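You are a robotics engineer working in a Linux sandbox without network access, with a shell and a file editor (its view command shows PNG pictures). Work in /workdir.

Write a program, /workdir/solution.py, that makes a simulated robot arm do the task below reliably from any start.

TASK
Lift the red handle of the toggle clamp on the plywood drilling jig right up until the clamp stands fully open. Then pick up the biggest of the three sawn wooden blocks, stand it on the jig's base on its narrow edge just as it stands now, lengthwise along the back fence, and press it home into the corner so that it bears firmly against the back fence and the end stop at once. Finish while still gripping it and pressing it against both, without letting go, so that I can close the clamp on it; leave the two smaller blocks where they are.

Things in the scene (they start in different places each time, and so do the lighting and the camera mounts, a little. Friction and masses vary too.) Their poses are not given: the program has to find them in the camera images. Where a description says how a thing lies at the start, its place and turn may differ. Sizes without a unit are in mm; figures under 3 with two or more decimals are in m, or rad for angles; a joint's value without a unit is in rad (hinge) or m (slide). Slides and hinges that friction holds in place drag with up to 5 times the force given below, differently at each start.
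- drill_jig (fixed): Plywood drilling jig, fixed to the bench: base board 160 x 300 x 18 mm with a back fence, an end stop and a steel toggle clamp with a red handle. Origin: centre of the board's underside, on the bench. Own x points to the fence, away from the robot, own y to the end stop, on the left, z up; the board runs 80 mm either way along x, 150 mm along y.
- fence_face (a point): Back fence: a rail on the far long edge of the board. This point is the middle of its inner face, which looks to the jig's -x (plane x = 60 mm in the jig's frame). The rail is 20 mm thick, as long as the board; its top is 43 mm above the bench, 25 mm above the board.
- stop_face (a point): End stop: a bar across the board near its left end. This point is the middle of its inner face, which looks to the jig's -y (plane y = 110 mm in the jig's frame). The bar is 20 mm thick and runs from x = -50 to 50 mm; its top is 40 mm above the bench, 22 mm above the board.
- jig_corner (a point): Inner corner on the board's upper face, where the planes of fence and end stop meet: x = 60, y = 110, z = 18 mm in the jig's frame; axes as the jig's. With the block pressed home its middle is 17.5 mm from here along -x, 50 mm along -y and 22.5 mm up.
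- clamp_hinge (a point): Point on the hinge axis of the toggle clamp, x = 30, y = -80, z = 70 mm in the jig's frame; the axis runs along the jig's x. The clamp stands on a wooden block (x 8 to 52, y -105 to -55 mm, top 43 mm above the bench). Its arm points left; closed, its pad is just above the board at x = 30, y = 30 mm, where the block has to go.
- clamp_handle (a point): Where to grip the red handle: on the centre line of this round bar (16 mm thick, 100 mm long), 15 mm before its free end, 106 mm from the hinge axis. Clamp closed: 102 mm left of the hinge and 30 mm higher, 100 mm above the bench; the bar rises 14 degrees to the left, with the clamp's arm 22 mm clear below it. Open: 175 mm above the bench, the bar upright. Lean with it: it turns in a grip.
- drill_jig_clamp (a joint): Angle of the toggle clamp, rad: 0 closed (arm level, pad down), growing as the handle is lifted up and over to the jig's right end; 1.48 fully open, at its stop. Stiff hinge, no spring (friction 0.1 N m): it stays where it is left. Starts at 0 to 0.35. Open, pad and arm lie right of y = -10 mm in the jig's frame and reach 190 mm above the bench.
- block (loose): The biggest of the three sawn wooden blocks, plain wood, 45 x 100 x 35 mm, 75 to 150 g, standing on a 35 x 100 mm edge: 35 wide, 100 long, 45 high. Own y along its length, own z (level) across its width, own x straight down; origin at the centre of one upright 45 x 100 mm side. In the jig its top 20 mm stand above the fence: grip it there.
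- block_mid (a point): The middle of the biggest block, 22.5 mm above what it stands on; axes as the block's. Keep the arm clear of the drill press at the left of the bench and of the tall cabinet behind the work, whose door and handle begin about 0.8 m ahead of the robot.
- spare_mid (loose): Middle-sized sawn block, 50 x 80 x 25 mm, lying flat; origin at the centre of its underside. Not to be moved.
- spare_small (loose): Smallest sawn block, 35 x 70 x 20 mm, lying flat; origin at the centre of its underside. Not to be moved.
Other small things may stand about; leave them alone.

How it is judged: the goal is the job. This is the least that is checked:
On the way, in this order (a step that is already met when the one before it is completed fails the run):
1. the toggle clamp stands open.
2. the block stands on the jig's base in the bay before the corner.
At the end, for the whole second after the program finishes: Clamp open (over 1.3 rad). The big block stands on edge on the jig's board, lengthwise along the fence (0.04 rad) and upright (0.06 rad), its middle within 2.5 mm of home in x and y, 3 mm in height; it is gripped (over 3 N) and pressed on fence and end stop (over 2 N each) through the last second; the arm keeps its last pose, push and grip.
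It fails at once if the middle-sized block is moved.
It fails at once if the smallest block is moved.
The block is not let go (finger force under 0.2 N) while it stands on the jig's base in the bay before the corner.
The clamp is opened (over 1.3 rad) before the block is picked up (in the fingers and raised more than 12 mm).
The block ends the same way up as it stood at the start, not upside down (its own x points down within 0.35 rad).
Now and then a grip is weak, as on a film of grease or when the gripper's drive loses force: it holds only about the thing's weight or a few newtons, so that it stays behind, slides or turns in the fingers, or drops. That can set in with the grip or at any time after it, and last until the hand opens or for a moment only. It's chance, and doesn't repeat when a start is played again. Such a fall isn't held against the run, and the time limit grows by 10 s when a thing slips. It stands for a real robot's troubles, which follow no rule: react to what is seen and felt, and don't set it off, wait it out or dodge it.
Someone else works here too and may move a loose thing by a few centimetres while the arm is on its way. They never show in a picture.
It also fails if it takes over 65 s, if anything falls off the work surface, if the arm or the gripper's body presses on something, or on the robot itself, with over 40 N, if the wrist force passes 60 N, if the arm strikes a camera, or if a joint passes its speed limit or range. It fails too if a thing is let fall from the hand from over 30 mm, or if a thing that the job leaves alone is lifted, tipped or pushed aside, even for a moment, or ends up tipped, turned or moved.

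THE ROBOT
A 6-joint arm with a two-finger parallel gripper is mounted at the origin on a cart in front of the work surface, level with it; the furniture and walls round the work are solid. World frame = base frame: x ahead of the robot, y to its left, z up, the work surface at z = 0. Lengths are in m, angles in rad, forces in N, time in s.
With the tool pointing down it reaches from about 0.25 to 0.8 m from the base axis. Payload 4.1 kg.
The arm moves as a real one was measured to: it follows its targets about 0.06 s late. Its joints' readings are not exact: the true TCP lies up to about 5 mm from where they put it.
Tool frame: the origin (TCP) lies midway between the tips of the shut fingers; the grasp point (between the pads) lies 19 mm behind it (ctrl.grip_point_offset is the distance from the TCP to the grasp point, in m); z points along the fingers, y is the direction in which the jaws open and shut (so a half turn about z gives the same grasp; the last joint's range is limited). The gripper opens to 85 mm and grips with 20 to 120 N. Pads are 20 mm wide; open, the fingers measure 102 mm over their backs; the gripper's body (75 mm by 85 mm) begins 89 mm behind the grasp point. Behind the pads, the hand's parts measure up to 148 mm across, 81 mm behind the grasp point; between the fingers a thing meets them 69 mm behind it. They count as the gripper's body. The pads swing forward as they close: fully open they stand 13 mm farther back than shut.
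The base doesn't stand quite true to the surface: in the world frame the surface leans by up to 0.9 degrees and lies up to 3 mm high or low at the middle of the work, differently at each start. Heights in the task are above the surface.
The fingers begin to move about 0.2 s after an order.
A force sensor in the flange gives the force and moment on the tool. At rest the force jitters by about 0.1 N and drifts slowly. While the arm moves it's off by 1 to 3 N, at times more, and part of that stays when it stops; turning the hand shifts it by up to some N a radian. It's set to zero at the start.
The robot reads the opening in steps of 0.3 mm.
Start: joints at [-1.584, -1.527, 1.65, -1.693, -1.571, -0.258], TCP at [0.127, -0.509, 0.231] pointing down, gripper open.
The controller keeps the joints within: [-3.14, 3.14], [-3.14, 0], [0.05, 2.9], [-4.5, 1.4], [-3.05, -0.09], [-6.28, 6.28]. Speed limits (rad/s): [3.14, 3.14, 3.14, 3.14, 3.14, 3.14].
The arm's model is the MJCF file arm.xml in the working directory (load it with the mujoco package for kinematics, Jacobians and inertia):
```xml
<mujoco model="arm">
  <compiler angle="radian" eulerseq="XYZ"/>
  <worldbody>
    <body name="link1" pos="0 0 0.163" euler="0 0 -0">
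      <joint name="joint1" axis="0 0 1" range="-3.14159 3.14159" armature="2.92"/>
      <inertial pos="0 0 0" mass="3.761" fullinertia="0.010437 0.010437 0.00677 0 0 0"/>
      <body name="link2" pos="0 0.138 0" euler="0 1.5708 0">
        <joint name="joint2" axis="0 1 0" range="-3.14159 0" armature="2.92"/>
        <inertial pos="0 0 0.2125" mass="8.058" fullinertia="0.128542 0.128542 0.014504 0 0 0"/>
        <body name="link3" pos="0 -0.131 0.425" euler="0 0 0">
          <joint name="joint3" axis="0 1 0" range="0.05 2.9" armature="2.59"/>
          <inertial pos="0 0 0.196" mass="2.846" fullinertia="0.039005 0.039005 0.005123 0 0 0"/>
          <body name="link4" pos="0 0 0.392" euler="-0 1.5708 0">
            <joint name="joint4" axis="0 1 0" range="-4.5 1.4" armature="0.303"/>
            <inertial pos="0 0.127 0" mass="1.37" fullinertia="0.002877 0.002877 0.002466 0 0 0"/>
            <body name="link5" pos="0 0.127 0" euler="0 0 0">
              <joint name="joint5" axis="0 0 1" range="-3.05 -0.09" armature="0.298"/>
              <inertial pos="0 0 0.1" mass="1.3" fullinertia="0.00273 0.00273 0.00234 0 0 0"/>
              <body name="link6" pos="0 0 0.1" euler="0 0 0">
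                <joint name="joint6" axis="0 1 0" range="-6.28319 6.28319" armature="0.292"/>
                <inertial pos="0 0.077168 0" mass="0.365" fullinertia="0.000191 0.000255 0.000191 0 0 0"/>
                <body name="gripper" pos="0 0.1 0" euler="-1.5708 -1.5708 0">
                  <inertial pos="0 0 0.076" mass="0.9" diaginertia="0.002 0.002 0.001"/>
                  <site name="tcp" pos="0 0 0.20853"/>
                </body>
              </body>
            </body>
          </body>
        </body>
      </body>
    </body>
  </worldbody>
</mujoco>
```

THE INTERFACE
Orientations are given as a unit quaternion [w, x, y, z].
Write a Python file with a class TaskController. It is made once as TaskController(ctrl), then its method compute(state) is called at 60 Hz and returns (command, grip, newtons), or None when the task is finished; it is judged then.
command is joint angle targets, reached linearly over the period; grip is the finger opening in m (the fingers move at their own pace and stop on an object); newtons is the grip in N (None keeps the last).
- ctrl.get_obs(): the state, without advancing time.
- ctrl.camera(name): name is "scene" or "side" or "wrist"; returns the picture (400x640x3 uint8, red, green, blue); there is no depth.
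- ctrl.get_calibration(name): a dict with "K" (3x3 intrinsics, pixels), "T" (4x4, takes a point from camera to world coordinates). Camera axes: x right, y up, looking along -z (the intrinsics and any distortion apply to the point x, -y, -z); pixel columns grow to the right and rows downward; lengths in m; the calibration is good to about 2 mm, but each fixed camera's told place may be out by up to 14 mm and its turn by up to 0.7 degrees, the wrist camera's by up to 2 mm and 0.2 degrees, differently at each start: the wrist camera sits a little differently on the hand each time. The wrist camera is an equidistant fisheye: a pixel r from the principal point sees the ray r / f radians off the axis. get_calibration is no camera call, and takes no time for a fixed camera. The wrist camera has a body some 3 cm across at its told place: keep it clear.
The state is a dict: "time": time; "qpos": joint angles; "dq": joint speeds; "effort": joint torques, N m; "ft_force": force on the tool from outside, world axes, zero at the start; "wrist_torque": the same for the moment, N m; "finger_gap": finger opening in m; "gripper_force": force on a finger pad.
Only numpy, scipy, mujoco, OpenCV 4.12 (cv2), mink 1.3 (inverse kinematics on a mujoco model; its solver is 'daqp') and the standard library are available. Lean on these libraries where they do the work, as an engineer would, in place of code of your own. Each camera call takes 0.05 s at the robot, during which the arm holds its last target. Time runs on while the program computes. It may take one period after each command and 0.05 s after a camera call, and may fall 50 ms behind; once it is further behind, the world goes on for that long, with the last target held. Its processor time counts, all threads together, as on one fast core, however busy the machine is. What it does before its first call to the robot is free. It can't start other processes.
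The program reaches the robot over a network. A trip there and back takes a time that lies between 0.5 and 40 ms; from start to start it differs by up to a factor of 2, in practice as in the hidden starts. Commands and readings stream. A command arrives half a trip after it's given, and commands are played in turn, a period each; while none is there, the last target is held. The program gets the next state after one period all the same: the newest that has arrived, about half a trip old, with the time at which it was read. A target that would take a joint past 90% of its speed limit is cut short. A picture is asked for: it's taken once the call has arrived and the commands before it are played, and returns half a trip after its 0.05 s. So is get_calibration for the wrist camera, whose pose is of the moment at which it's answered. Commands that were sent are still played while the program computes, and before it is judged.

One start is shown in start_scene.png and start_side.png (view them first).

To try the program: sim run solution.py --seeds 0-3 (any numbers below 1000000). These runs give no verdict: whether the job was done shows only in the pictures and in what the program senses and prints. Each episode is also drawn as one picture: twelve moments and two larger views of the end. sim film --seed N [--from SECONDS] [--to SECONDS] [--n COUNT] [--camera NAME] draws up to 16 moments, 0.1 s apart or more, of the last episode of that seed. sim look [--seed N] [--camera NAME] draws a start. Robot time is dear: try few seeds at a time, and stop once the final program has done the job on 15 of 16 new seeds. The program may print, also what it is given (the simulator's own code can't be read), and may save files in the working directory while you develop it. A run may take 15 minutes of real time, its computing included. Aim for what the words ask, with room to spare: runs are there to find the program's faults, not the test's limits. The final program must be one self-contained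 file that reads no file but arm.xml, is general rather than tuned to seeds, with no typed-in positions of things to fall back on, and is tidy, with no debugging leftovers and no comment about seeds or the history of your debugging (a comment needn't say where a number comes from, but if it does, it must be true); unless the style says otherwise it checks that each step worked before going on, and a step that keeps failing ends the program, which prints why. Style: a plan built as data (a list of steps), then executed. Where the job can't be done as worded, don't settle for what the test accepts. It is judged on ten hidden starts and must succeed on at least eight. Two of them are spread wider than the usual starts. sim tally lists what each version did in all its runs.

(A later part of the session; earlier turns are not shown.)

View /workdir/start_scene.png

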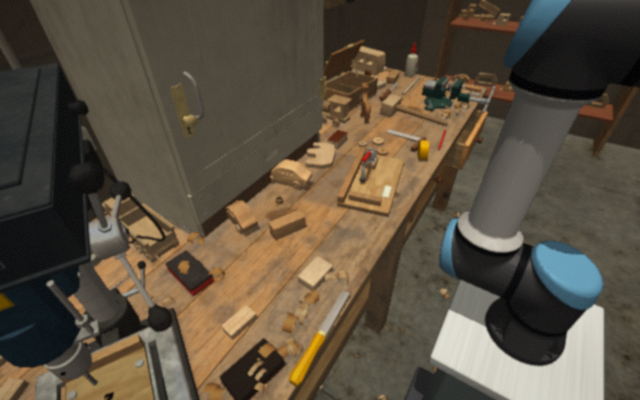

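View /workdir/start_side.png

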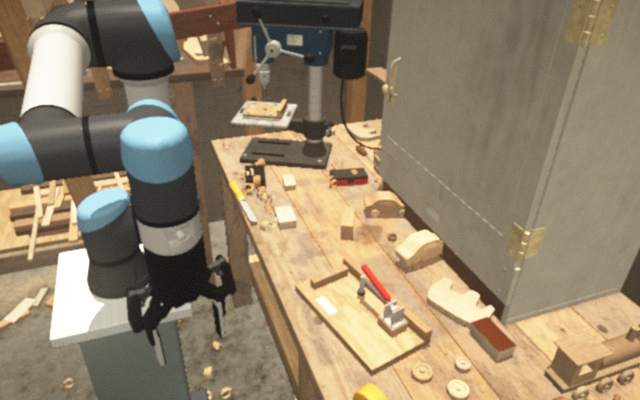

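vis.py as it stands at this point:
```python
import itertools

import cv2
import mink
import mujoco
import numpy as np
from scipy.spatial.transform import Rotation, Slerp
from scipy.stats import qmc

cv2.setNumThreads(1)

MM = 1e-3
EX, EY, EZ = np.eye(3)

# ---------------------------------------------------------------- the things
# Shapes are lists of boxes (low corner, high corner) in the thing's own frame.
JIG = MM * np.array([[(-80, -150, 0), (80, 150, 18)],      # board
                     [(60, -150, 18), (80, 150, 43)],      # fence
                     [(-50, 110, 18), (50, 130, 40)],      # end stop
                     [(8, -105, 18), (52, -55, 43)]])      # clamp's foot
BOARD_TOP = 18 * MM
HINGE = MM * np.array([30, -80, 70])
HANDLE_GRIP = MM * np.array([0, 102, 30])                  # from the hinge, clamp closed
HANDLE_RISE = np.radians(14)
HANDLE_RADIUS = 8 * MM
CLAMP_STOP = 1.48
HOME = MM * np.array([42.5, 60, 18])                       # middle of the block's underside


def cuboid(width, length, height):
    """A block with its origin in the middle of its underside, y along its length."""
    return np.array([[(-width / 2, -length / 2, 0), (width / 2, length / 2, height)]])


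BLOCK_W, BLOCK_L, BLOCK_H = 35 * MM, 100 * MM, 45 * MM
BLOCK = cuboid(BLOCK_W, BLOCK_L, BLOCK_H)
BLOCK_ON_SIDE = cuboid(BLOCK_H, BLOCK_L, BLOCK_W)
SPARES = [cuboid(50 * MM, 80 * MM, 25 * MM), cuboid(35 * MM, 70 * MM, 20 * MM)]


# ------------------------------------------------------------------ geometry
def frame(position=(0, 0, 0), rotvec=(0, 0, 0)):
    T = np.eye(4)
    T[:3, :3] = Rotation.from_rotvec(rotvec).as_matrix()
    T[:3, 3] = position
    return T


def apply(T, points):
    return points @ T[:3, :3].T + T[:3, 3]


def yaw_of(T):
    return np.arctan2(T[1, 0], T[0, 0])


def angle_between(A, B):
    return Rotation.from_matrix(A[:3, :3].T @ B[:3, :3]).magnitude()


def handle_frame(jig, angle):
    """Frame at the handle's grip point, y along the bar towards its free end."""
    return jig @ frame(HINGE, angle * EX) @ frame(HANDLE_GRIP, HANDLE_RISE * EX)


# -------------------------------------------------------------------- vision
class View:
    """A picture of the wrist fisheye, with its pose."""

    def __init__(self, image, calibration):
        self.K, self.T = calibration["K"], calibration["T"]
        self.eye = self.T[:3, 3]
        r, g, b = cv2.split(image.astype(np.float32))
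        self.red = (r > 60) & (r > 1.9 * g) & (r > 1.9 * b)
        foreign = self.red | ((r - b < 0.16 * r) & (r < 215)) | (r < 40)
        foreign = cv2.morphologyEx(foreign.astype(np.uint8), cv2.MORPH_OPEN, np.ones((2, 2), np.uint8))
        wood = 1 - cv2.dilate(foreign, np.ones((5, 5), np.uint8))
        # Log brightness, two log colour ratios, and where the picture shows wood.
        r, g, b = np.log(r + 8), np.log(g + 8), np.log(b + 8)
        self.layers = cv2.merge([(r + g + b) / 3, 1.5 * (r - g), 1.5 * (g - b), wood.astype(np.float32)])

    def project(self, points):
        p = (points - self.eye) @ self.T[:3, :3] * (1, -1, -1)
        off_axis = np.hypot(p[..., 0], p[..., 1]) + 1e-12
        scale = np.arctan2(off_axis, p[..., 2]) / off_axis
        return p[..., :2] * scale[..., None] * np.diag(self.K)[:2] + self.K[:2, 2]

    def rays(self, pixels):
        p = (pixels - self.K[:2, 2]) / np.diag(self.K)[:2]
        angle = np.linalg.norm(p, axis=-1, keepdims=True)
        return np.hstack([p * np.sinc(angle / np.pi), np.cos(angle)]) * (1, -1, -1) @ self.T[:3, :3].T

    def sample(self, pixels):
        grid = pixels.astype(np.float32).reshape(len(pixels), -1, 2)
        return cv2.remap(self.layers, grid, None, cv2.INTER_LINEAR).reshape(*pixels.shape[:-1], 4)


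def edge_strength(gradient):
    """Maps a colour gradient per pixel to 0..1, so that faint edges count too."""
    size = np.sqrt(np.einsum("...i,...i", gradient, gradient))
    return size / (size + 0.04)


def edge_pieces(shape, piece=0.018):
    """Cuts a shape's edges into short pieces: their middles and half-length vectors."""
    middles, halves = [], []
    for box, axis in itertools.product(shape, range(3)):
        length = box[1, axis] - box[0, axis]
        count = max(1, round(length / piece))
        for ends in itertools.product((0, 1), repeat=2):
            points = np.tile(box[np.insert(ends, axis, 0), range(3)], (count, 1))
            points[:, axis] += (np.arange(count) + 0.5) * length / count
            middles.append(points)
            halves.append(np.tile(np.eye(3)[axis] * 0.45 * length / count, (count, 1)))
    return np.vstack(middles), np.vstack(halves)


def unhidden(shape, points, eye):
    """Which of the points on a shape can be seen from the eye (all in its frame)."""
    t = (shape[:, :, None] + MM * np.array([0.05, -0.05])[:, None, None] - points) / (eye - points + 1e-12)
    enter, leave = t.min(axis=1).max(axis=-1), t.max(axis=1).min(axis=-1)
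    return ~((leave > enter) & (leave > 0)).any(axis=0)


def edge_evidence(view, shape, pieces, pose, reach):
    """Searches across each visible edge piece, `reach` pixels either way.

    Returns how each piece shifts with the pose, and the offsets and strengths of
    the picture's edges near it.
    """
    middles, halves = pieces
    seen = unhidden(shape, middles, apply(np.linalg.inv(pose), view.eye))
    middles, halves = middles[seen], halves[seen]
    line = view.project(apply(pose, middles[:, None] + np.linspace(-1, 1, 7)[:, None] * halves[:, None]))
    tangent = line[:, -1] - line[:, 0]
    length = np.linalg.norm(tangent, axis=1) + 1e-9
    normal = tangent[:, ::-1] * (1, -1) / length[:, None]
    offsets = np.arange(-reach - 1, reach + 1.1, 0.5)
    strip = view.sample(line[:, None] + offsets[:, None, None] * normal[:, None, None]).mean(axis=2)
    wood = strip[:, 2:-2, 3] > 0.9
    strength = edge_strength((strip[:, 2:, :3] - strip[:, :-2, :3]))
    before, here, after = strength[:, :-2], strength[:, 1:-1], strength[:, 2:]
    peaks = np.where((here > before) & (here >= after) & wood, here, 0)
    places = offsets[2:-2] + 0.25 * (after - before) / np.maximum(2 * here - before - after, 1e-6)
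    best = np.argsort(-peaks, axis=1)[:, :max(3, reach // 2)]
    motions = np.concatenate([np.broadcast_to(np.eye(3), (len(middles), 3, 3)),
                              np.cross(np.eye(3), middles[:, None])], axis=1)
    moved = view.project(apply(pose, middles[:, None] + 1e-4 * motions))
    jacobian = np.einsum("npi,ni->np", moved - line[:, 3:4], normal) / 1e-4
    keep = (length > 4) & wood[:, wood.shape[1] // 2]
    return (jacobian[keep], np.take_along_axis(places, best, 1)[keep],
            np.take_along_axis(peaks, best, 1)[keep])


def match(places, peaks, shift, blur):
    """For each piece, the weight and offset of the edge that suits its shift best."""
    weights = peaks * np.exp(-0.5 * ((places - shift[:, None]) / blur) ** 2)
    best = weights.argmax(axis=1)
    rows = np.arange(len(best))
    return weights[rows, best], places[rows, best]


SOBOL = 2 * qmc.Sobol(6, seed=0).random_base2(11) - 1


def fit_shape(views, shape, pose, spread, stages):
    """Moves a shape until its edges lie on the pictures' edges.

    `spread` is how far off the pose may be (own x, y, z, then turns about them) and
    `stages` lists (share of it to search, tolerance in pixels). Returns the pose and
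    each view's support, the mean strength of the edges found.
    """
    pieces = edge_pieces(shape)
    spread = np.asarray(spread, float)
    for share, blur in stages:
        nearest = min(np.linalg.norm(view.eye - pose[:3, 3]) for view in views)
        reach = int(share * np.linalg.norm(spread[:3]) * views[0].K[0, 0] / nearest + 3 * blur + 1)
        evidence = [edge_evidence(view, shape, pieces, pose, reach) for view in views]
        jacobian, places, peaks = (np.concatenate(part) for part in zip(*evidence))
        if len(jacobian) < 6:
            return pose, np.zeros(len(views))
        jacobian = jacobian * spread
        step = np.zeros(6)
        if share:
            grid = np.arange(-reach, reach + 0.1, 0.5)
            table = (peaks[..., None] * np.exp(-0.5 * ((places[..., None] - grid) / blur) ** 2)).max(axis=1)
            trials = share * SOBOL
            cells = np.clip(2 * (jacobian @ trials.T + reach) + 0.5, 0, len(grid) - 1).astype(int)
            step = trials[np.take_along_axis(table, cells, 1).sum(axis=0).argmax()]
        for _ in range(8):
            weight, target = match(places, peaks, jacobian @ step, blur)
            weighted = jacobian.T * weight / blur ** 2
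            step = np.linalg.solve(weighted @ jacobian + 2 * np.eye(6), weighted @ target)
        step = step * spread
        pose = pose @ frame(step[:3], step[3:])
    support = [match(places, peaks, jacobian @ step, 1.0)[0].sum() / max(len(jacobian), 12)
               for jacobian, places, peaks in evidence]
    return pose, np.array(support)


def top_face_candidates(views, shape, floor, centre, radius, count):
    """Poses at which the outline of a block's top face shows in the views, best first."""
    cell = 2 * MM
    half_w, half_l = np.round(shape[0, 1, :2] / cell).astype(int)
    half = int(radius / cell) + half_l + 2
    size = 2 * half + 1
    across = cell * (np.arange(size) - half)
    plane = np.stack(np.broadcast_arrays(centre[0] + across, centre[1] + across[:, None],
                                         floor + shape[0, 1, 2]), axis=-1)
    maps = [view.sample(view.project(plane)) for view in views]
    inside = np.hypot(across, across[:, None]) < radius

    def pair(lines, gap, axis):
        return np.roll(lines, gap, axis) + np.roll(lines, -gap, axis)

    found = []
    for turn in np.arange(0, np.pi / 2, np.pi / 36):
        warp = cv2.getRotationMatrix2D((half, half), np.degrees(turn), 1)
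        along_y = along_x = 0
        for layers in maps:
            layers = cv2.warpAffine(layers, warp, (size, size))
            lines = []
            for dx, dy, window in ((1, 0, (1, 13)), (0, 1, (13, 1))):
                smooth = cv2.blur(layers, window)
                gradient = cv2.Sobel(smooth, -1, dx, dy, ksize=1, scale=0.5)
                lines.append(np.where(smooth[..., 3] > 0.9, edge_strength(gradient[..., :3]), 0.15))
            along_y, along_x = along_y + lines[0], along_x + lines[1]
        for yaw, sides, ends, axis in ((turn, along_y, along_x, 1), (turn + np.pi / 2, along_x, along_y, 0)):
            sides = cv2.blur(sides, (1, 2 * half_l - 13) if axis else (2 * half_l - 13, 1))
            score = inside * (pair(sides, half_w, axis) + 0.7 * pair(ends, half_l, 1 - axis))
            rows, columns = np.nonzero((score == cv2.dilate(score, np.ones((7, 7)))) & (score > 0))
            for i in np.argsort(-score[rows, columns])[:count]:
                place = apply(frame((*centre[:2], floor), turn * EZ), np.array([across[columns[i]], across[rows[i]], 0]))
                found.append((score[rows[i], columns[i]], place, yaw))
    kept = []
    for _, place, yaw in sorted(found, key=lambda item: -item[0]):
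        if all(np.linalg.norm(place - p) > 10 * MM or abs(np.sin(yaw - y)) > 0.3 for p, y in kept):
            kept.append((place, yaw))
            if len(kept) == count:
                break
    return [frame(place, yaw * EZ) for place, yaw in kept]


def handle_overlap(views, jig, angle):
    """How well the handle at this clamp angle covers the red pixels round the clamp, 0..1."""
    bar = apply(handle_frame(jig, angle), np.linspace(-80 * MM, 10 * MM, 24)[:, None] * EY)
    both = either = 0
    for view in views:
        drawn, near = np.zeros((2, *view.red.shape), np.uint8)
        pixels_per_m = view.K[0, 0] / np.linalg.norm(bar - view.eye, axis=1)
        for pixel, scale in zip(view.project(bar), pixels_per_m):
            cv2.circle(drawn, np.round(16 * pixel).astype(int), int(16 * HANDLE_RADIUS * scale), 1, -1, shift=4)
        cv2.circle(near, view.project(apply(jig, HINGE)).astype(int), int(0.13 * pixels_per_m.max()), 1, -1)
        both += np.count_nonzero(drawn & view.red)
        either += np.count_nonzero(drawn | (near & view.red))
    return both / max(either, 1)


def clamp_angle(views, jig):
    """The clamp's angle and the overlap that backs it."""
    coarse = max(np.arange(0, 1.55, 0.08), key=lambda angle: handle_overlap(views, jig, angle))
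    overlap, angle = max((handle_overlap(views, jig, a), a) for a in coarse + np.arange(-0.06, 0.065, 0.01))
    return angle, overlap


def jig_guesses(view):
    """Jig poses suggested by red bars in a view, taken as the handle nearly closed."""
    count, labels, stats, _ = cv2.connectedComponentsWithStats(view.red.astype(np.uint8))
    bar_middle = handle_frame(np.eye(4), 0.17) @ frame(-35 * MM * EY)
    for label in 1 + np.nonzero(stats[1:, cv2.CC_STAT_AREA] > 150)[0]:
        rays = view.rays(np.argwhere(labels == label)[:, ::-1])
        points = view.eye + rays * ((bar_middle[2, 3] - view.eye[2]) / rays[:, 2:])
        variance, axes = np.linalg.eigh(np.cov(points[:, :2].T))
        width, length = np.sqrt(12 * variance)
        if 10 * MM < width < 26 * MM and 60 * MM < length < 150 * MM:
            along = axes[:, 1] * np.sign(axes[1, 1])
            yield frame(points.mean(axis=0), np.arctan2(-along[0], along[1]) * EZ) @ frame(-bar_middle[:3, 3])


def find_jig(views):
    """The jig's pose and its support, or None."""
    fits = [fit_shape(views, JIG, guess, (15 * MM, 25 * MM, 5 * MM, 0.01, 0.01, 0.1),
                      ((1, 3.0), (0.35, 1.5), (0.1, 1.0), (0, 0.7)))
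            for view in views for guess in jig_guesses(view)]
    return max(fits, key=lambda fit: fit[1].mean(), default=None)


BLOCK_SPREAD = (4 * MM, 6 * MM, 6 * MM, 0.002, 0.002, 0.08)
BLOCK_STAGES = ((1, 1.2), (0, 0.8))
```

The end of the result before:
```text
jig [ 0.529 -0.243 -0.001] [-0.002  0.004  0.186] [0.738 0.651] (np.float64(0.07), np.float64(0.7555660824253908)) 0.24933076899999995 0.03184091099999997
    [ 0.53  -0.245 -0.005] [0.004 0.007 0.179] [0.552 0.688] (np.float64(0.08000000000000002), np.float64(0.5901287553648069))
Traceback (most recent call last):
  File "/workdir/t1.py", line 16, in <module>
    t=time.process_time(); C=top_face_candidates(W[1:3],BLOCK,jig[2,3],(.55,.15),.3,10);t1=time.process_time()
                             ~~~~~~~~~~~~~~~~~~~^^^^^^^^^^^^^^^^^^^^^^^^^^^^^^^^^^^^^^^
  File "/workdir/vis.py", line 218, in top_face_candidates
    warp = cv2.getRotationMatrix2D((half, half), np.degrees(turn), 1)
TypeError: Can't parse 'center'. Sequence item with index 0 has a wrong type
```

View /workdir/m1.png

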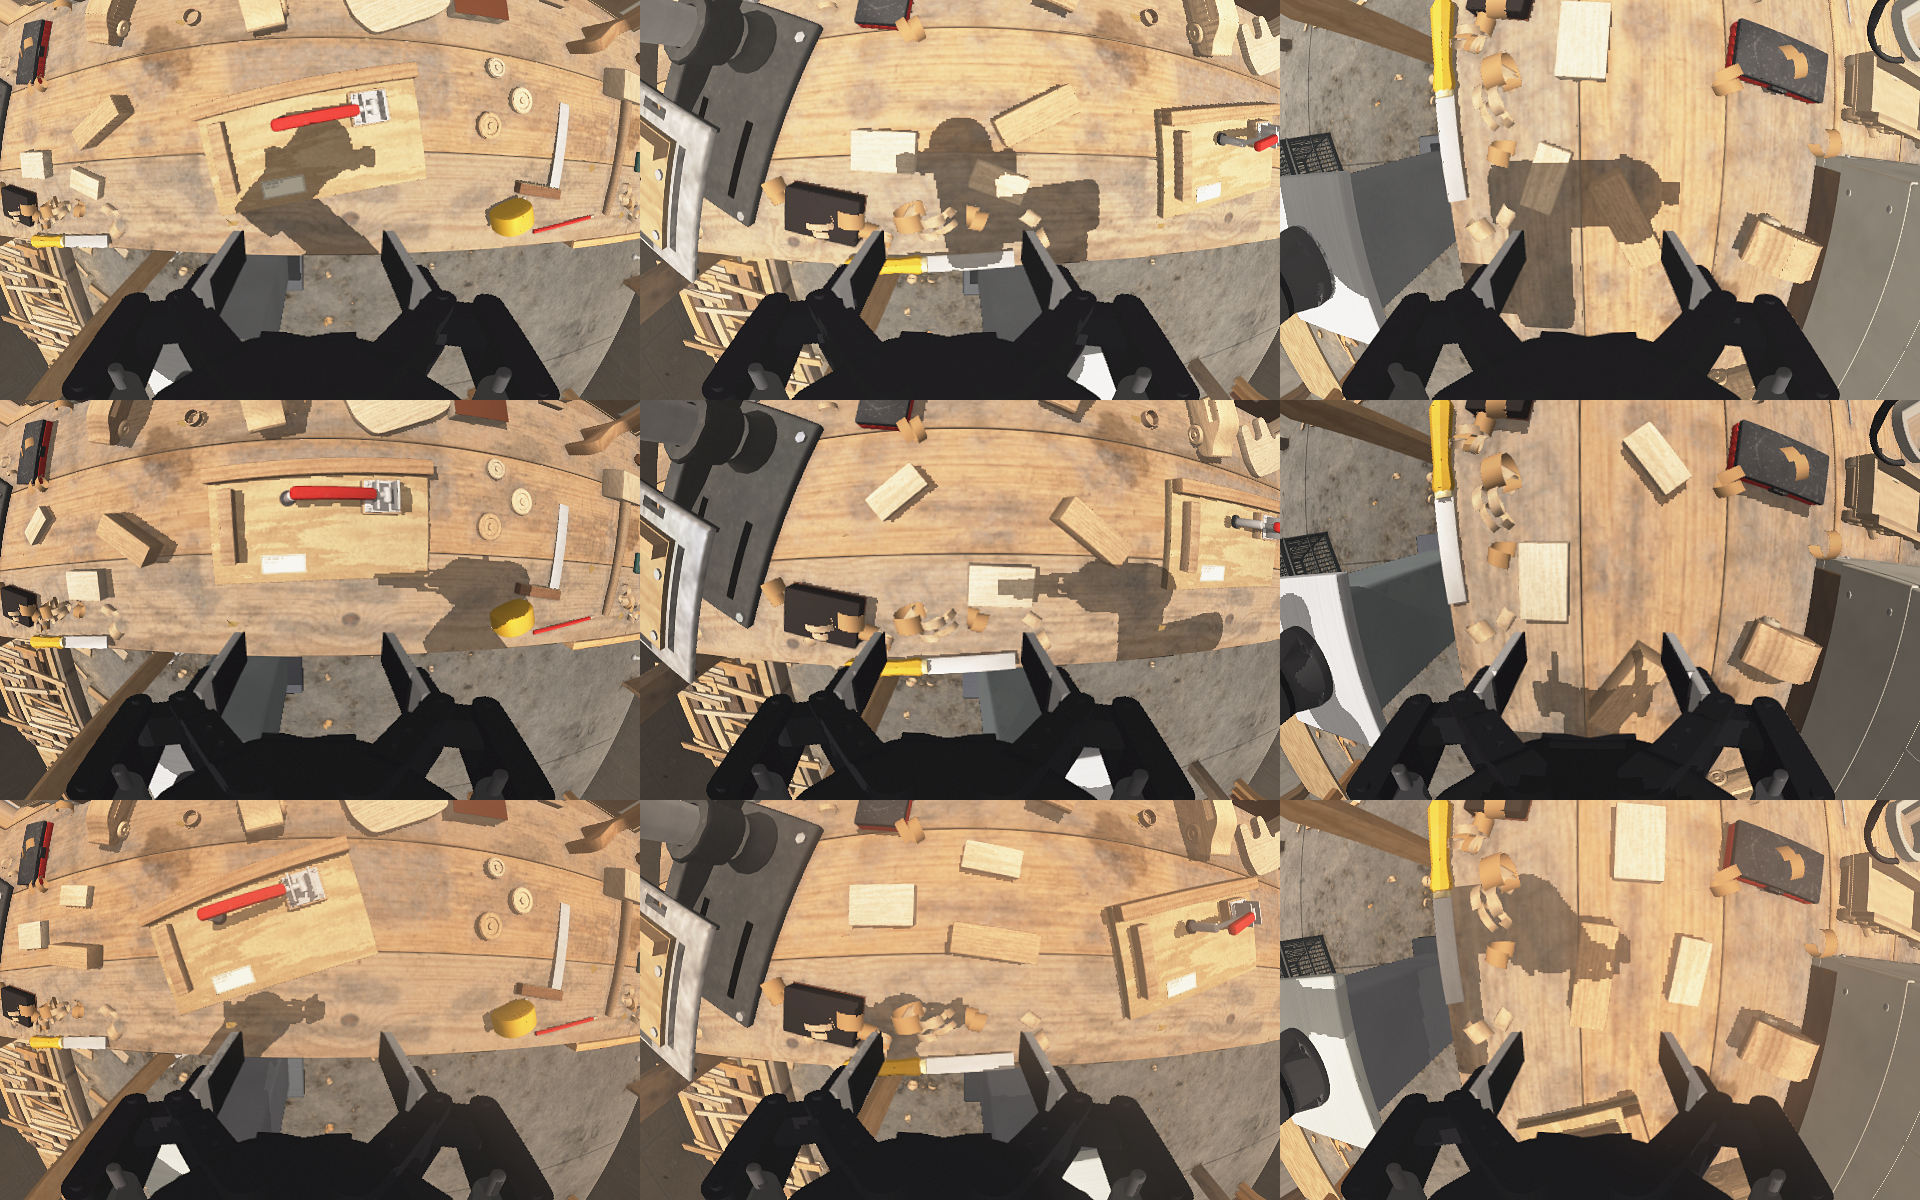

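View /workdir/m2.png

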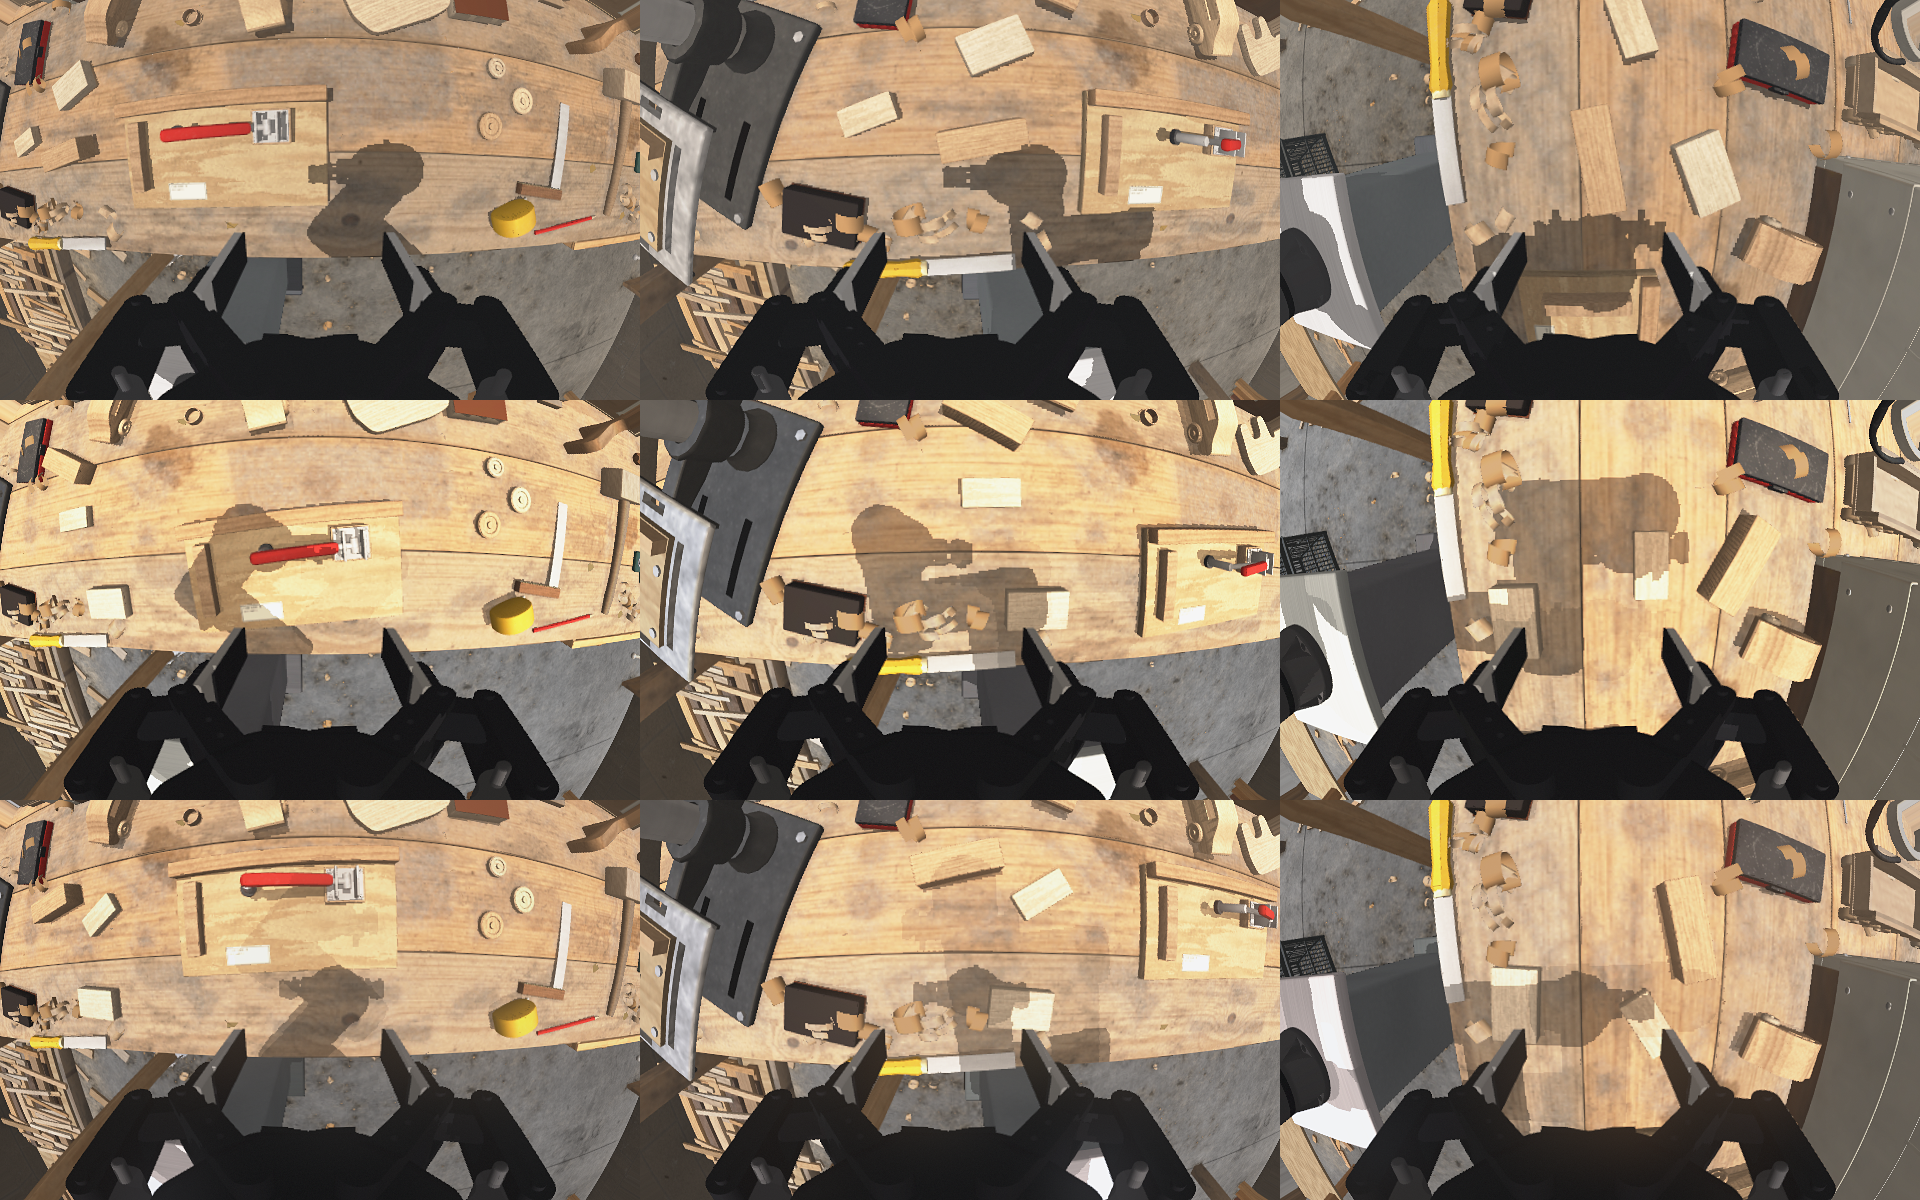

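```bash
cd /workdir; sed -i 's/half_w, half_l = np.round(shape\[0, 1, :2\] \/ cell).astype(int)/half_w, half_l = (round(side \/ cell) for side in shape[0, 1, :2])/' vis.py; OMP_NUM_THREADS=1 python t1.py
```

```text
jig [ 0.529 -0.243 -0.001] [-0.002  0.004  0.186] [0.738 0.651] (np.float64(0.07), np.float64(0.7555660824253908)) 0.2299317689999999 0.019795863000000136
    [ 0.53  -0.245 -0.005] [0.004 0.007 0.179] [0.552 0.688] (np.float64(0.08000000000000002), np.float64(0.5901287553648069))
0.35636471599999986 0.05255948200000016
    1 [ 0.562  0.106 -0.001] 0.491 [0.741 0.603]
    4 [ 0.515 -0.111 -0.003] 1.742 [0.448 0.654]
    2 [ 0.533 -0.085  0.001] 1.733 [0.462 0.595]
    0 [ 0.512 -0.089  0.002] 1.738 [0.463 0.585]
jig [ 0.555 -0.253 -0.001] [ 0.001 -0.013  0.036] [0.737 0.643] (np.float64(0.24), np.float64(0.788574479444741)) 0.20152544500000014 0.022991411999999878
    [ 0.557 -0.254 -0.002] [ 0.004 -0.009  0.038] [0.757 0.802] (np.float64(0.24), np.float64(0.7311475409836066))
0.48179982999999993 0.07189089500000012
    0 [ 0.545  0.031 -0.001] 2.537 [0.726 0.764]
    1 [ 0.551 -0.125 -0.006] 1.605 [0.556 0.648]
    4 [0.641 0.178 0.003] -0.001 [0.506 0.551]
    7 [0.407 0.235 0.002] 0.118 [0.543 0.458]
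jig [ 0.545 -0.166  0.002] [-0.     0.008  0.298] [0.661 0.65 ] (np.float64(0.030000000000000006), np.float64(0.7725118483412322)) 0.19755989900000026 0.01971277899999979
    [ 0.548 -0.168 -0.001] [-0.013  0.011  0.297] [0.43  0.684] (np.float64(0.13), np.float64(0.5255212077641984))
0.3438799480000001 0.04828602100000001
    0 [ 0.529  0.156 -0.001] 3.006 [0.753 0.699]
    1 [ 0.515 -0.036  0.003] 1.869 [0.612 0.584]
    9 [0.394 0.38  0.   ] 2.944 [0.59  0.561]
    5 [ 0.407  0.234 -0.001] 0.133 [0.471 0.485]
jig [ 0.52  -0.112  0.004] [ 0.002 -0.022  0.018] [0.568 0.745] (np.float64(0.25), np.float64(0.7667493796526055)) 0.18351286100000008 0.02153843199999983
    [ 0.521 -0.114  0.   ] [ 0.003 -0.016  0.017] [0.594 0.734] (np.float64(0.33), np.float64(0.8301886792452831))
0.31858235000000024 0.04973586799999996
    0 [0.533 0.17  0.004] 0.166 [0.647 0.672]
    6 [0.519 0.016 0.011] 1.582 [0.729 0.575]
    1 [ 0.405  0.234 -0.   ] 0.139 [0.474 0.489]
    5 [0.407 0.222 0.   ] 0.145 [0.484 0.474]
jig [ 0.49  -0.216 -0.003] [0.005 0.007 0.097] [0.646 0.796] (np.float64(0.07), np.float64(0.7680412371134021)) 0.10904992400000024 0.020847734999999812
    [ 0.49  -0.215 -0.001] [0.007 0.02  0.092] [0.693 0.704] (np.float64(0.07), np.float64(0.5757575757575758))
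0.3424857689999996 0.05045773800000042
    8 [0.682 0.164 0.002] 2.631 [0.721 0.852]
    1 [ 0.488 -0.08  -0.001] 1.661 [0.588 0.599]
    5 [ 0.547 -0.109 -0.003] 0.027 [0.561 0.589]
    2 [ 0.409  0.235 -0.001] 0.115 [0.496 0.607]
jig [ 0.568 -0.205  0.003] [-0.008 -0.007  0.038] [0.745 0.596] (np.float64(0.27), np.float64(0.7297668038408779)) 0.20213338799999914 0.0220444070000001
    [ 0.572 -0.207  0.001] [-0.009 -0.005  0.037] [0.497 0.783] (np.float64(0.13), np.float64(0.584))
0.34133464199999963 0.05486556900000039
    7 [ 0.623  0.202 -0.007] 0.229 [0.738 0.662]
    3 [ 0.565 -0.075 -0.   ] 1.61 [0.527 0.699]
    1 [ 0.647 -0.102 -0.   ] 0.044 [0.581 0.645]
    9 [ 0.645 -0.086  0.   ] 0.024 [0.596 0.569]
```

View /workdir/m1.png

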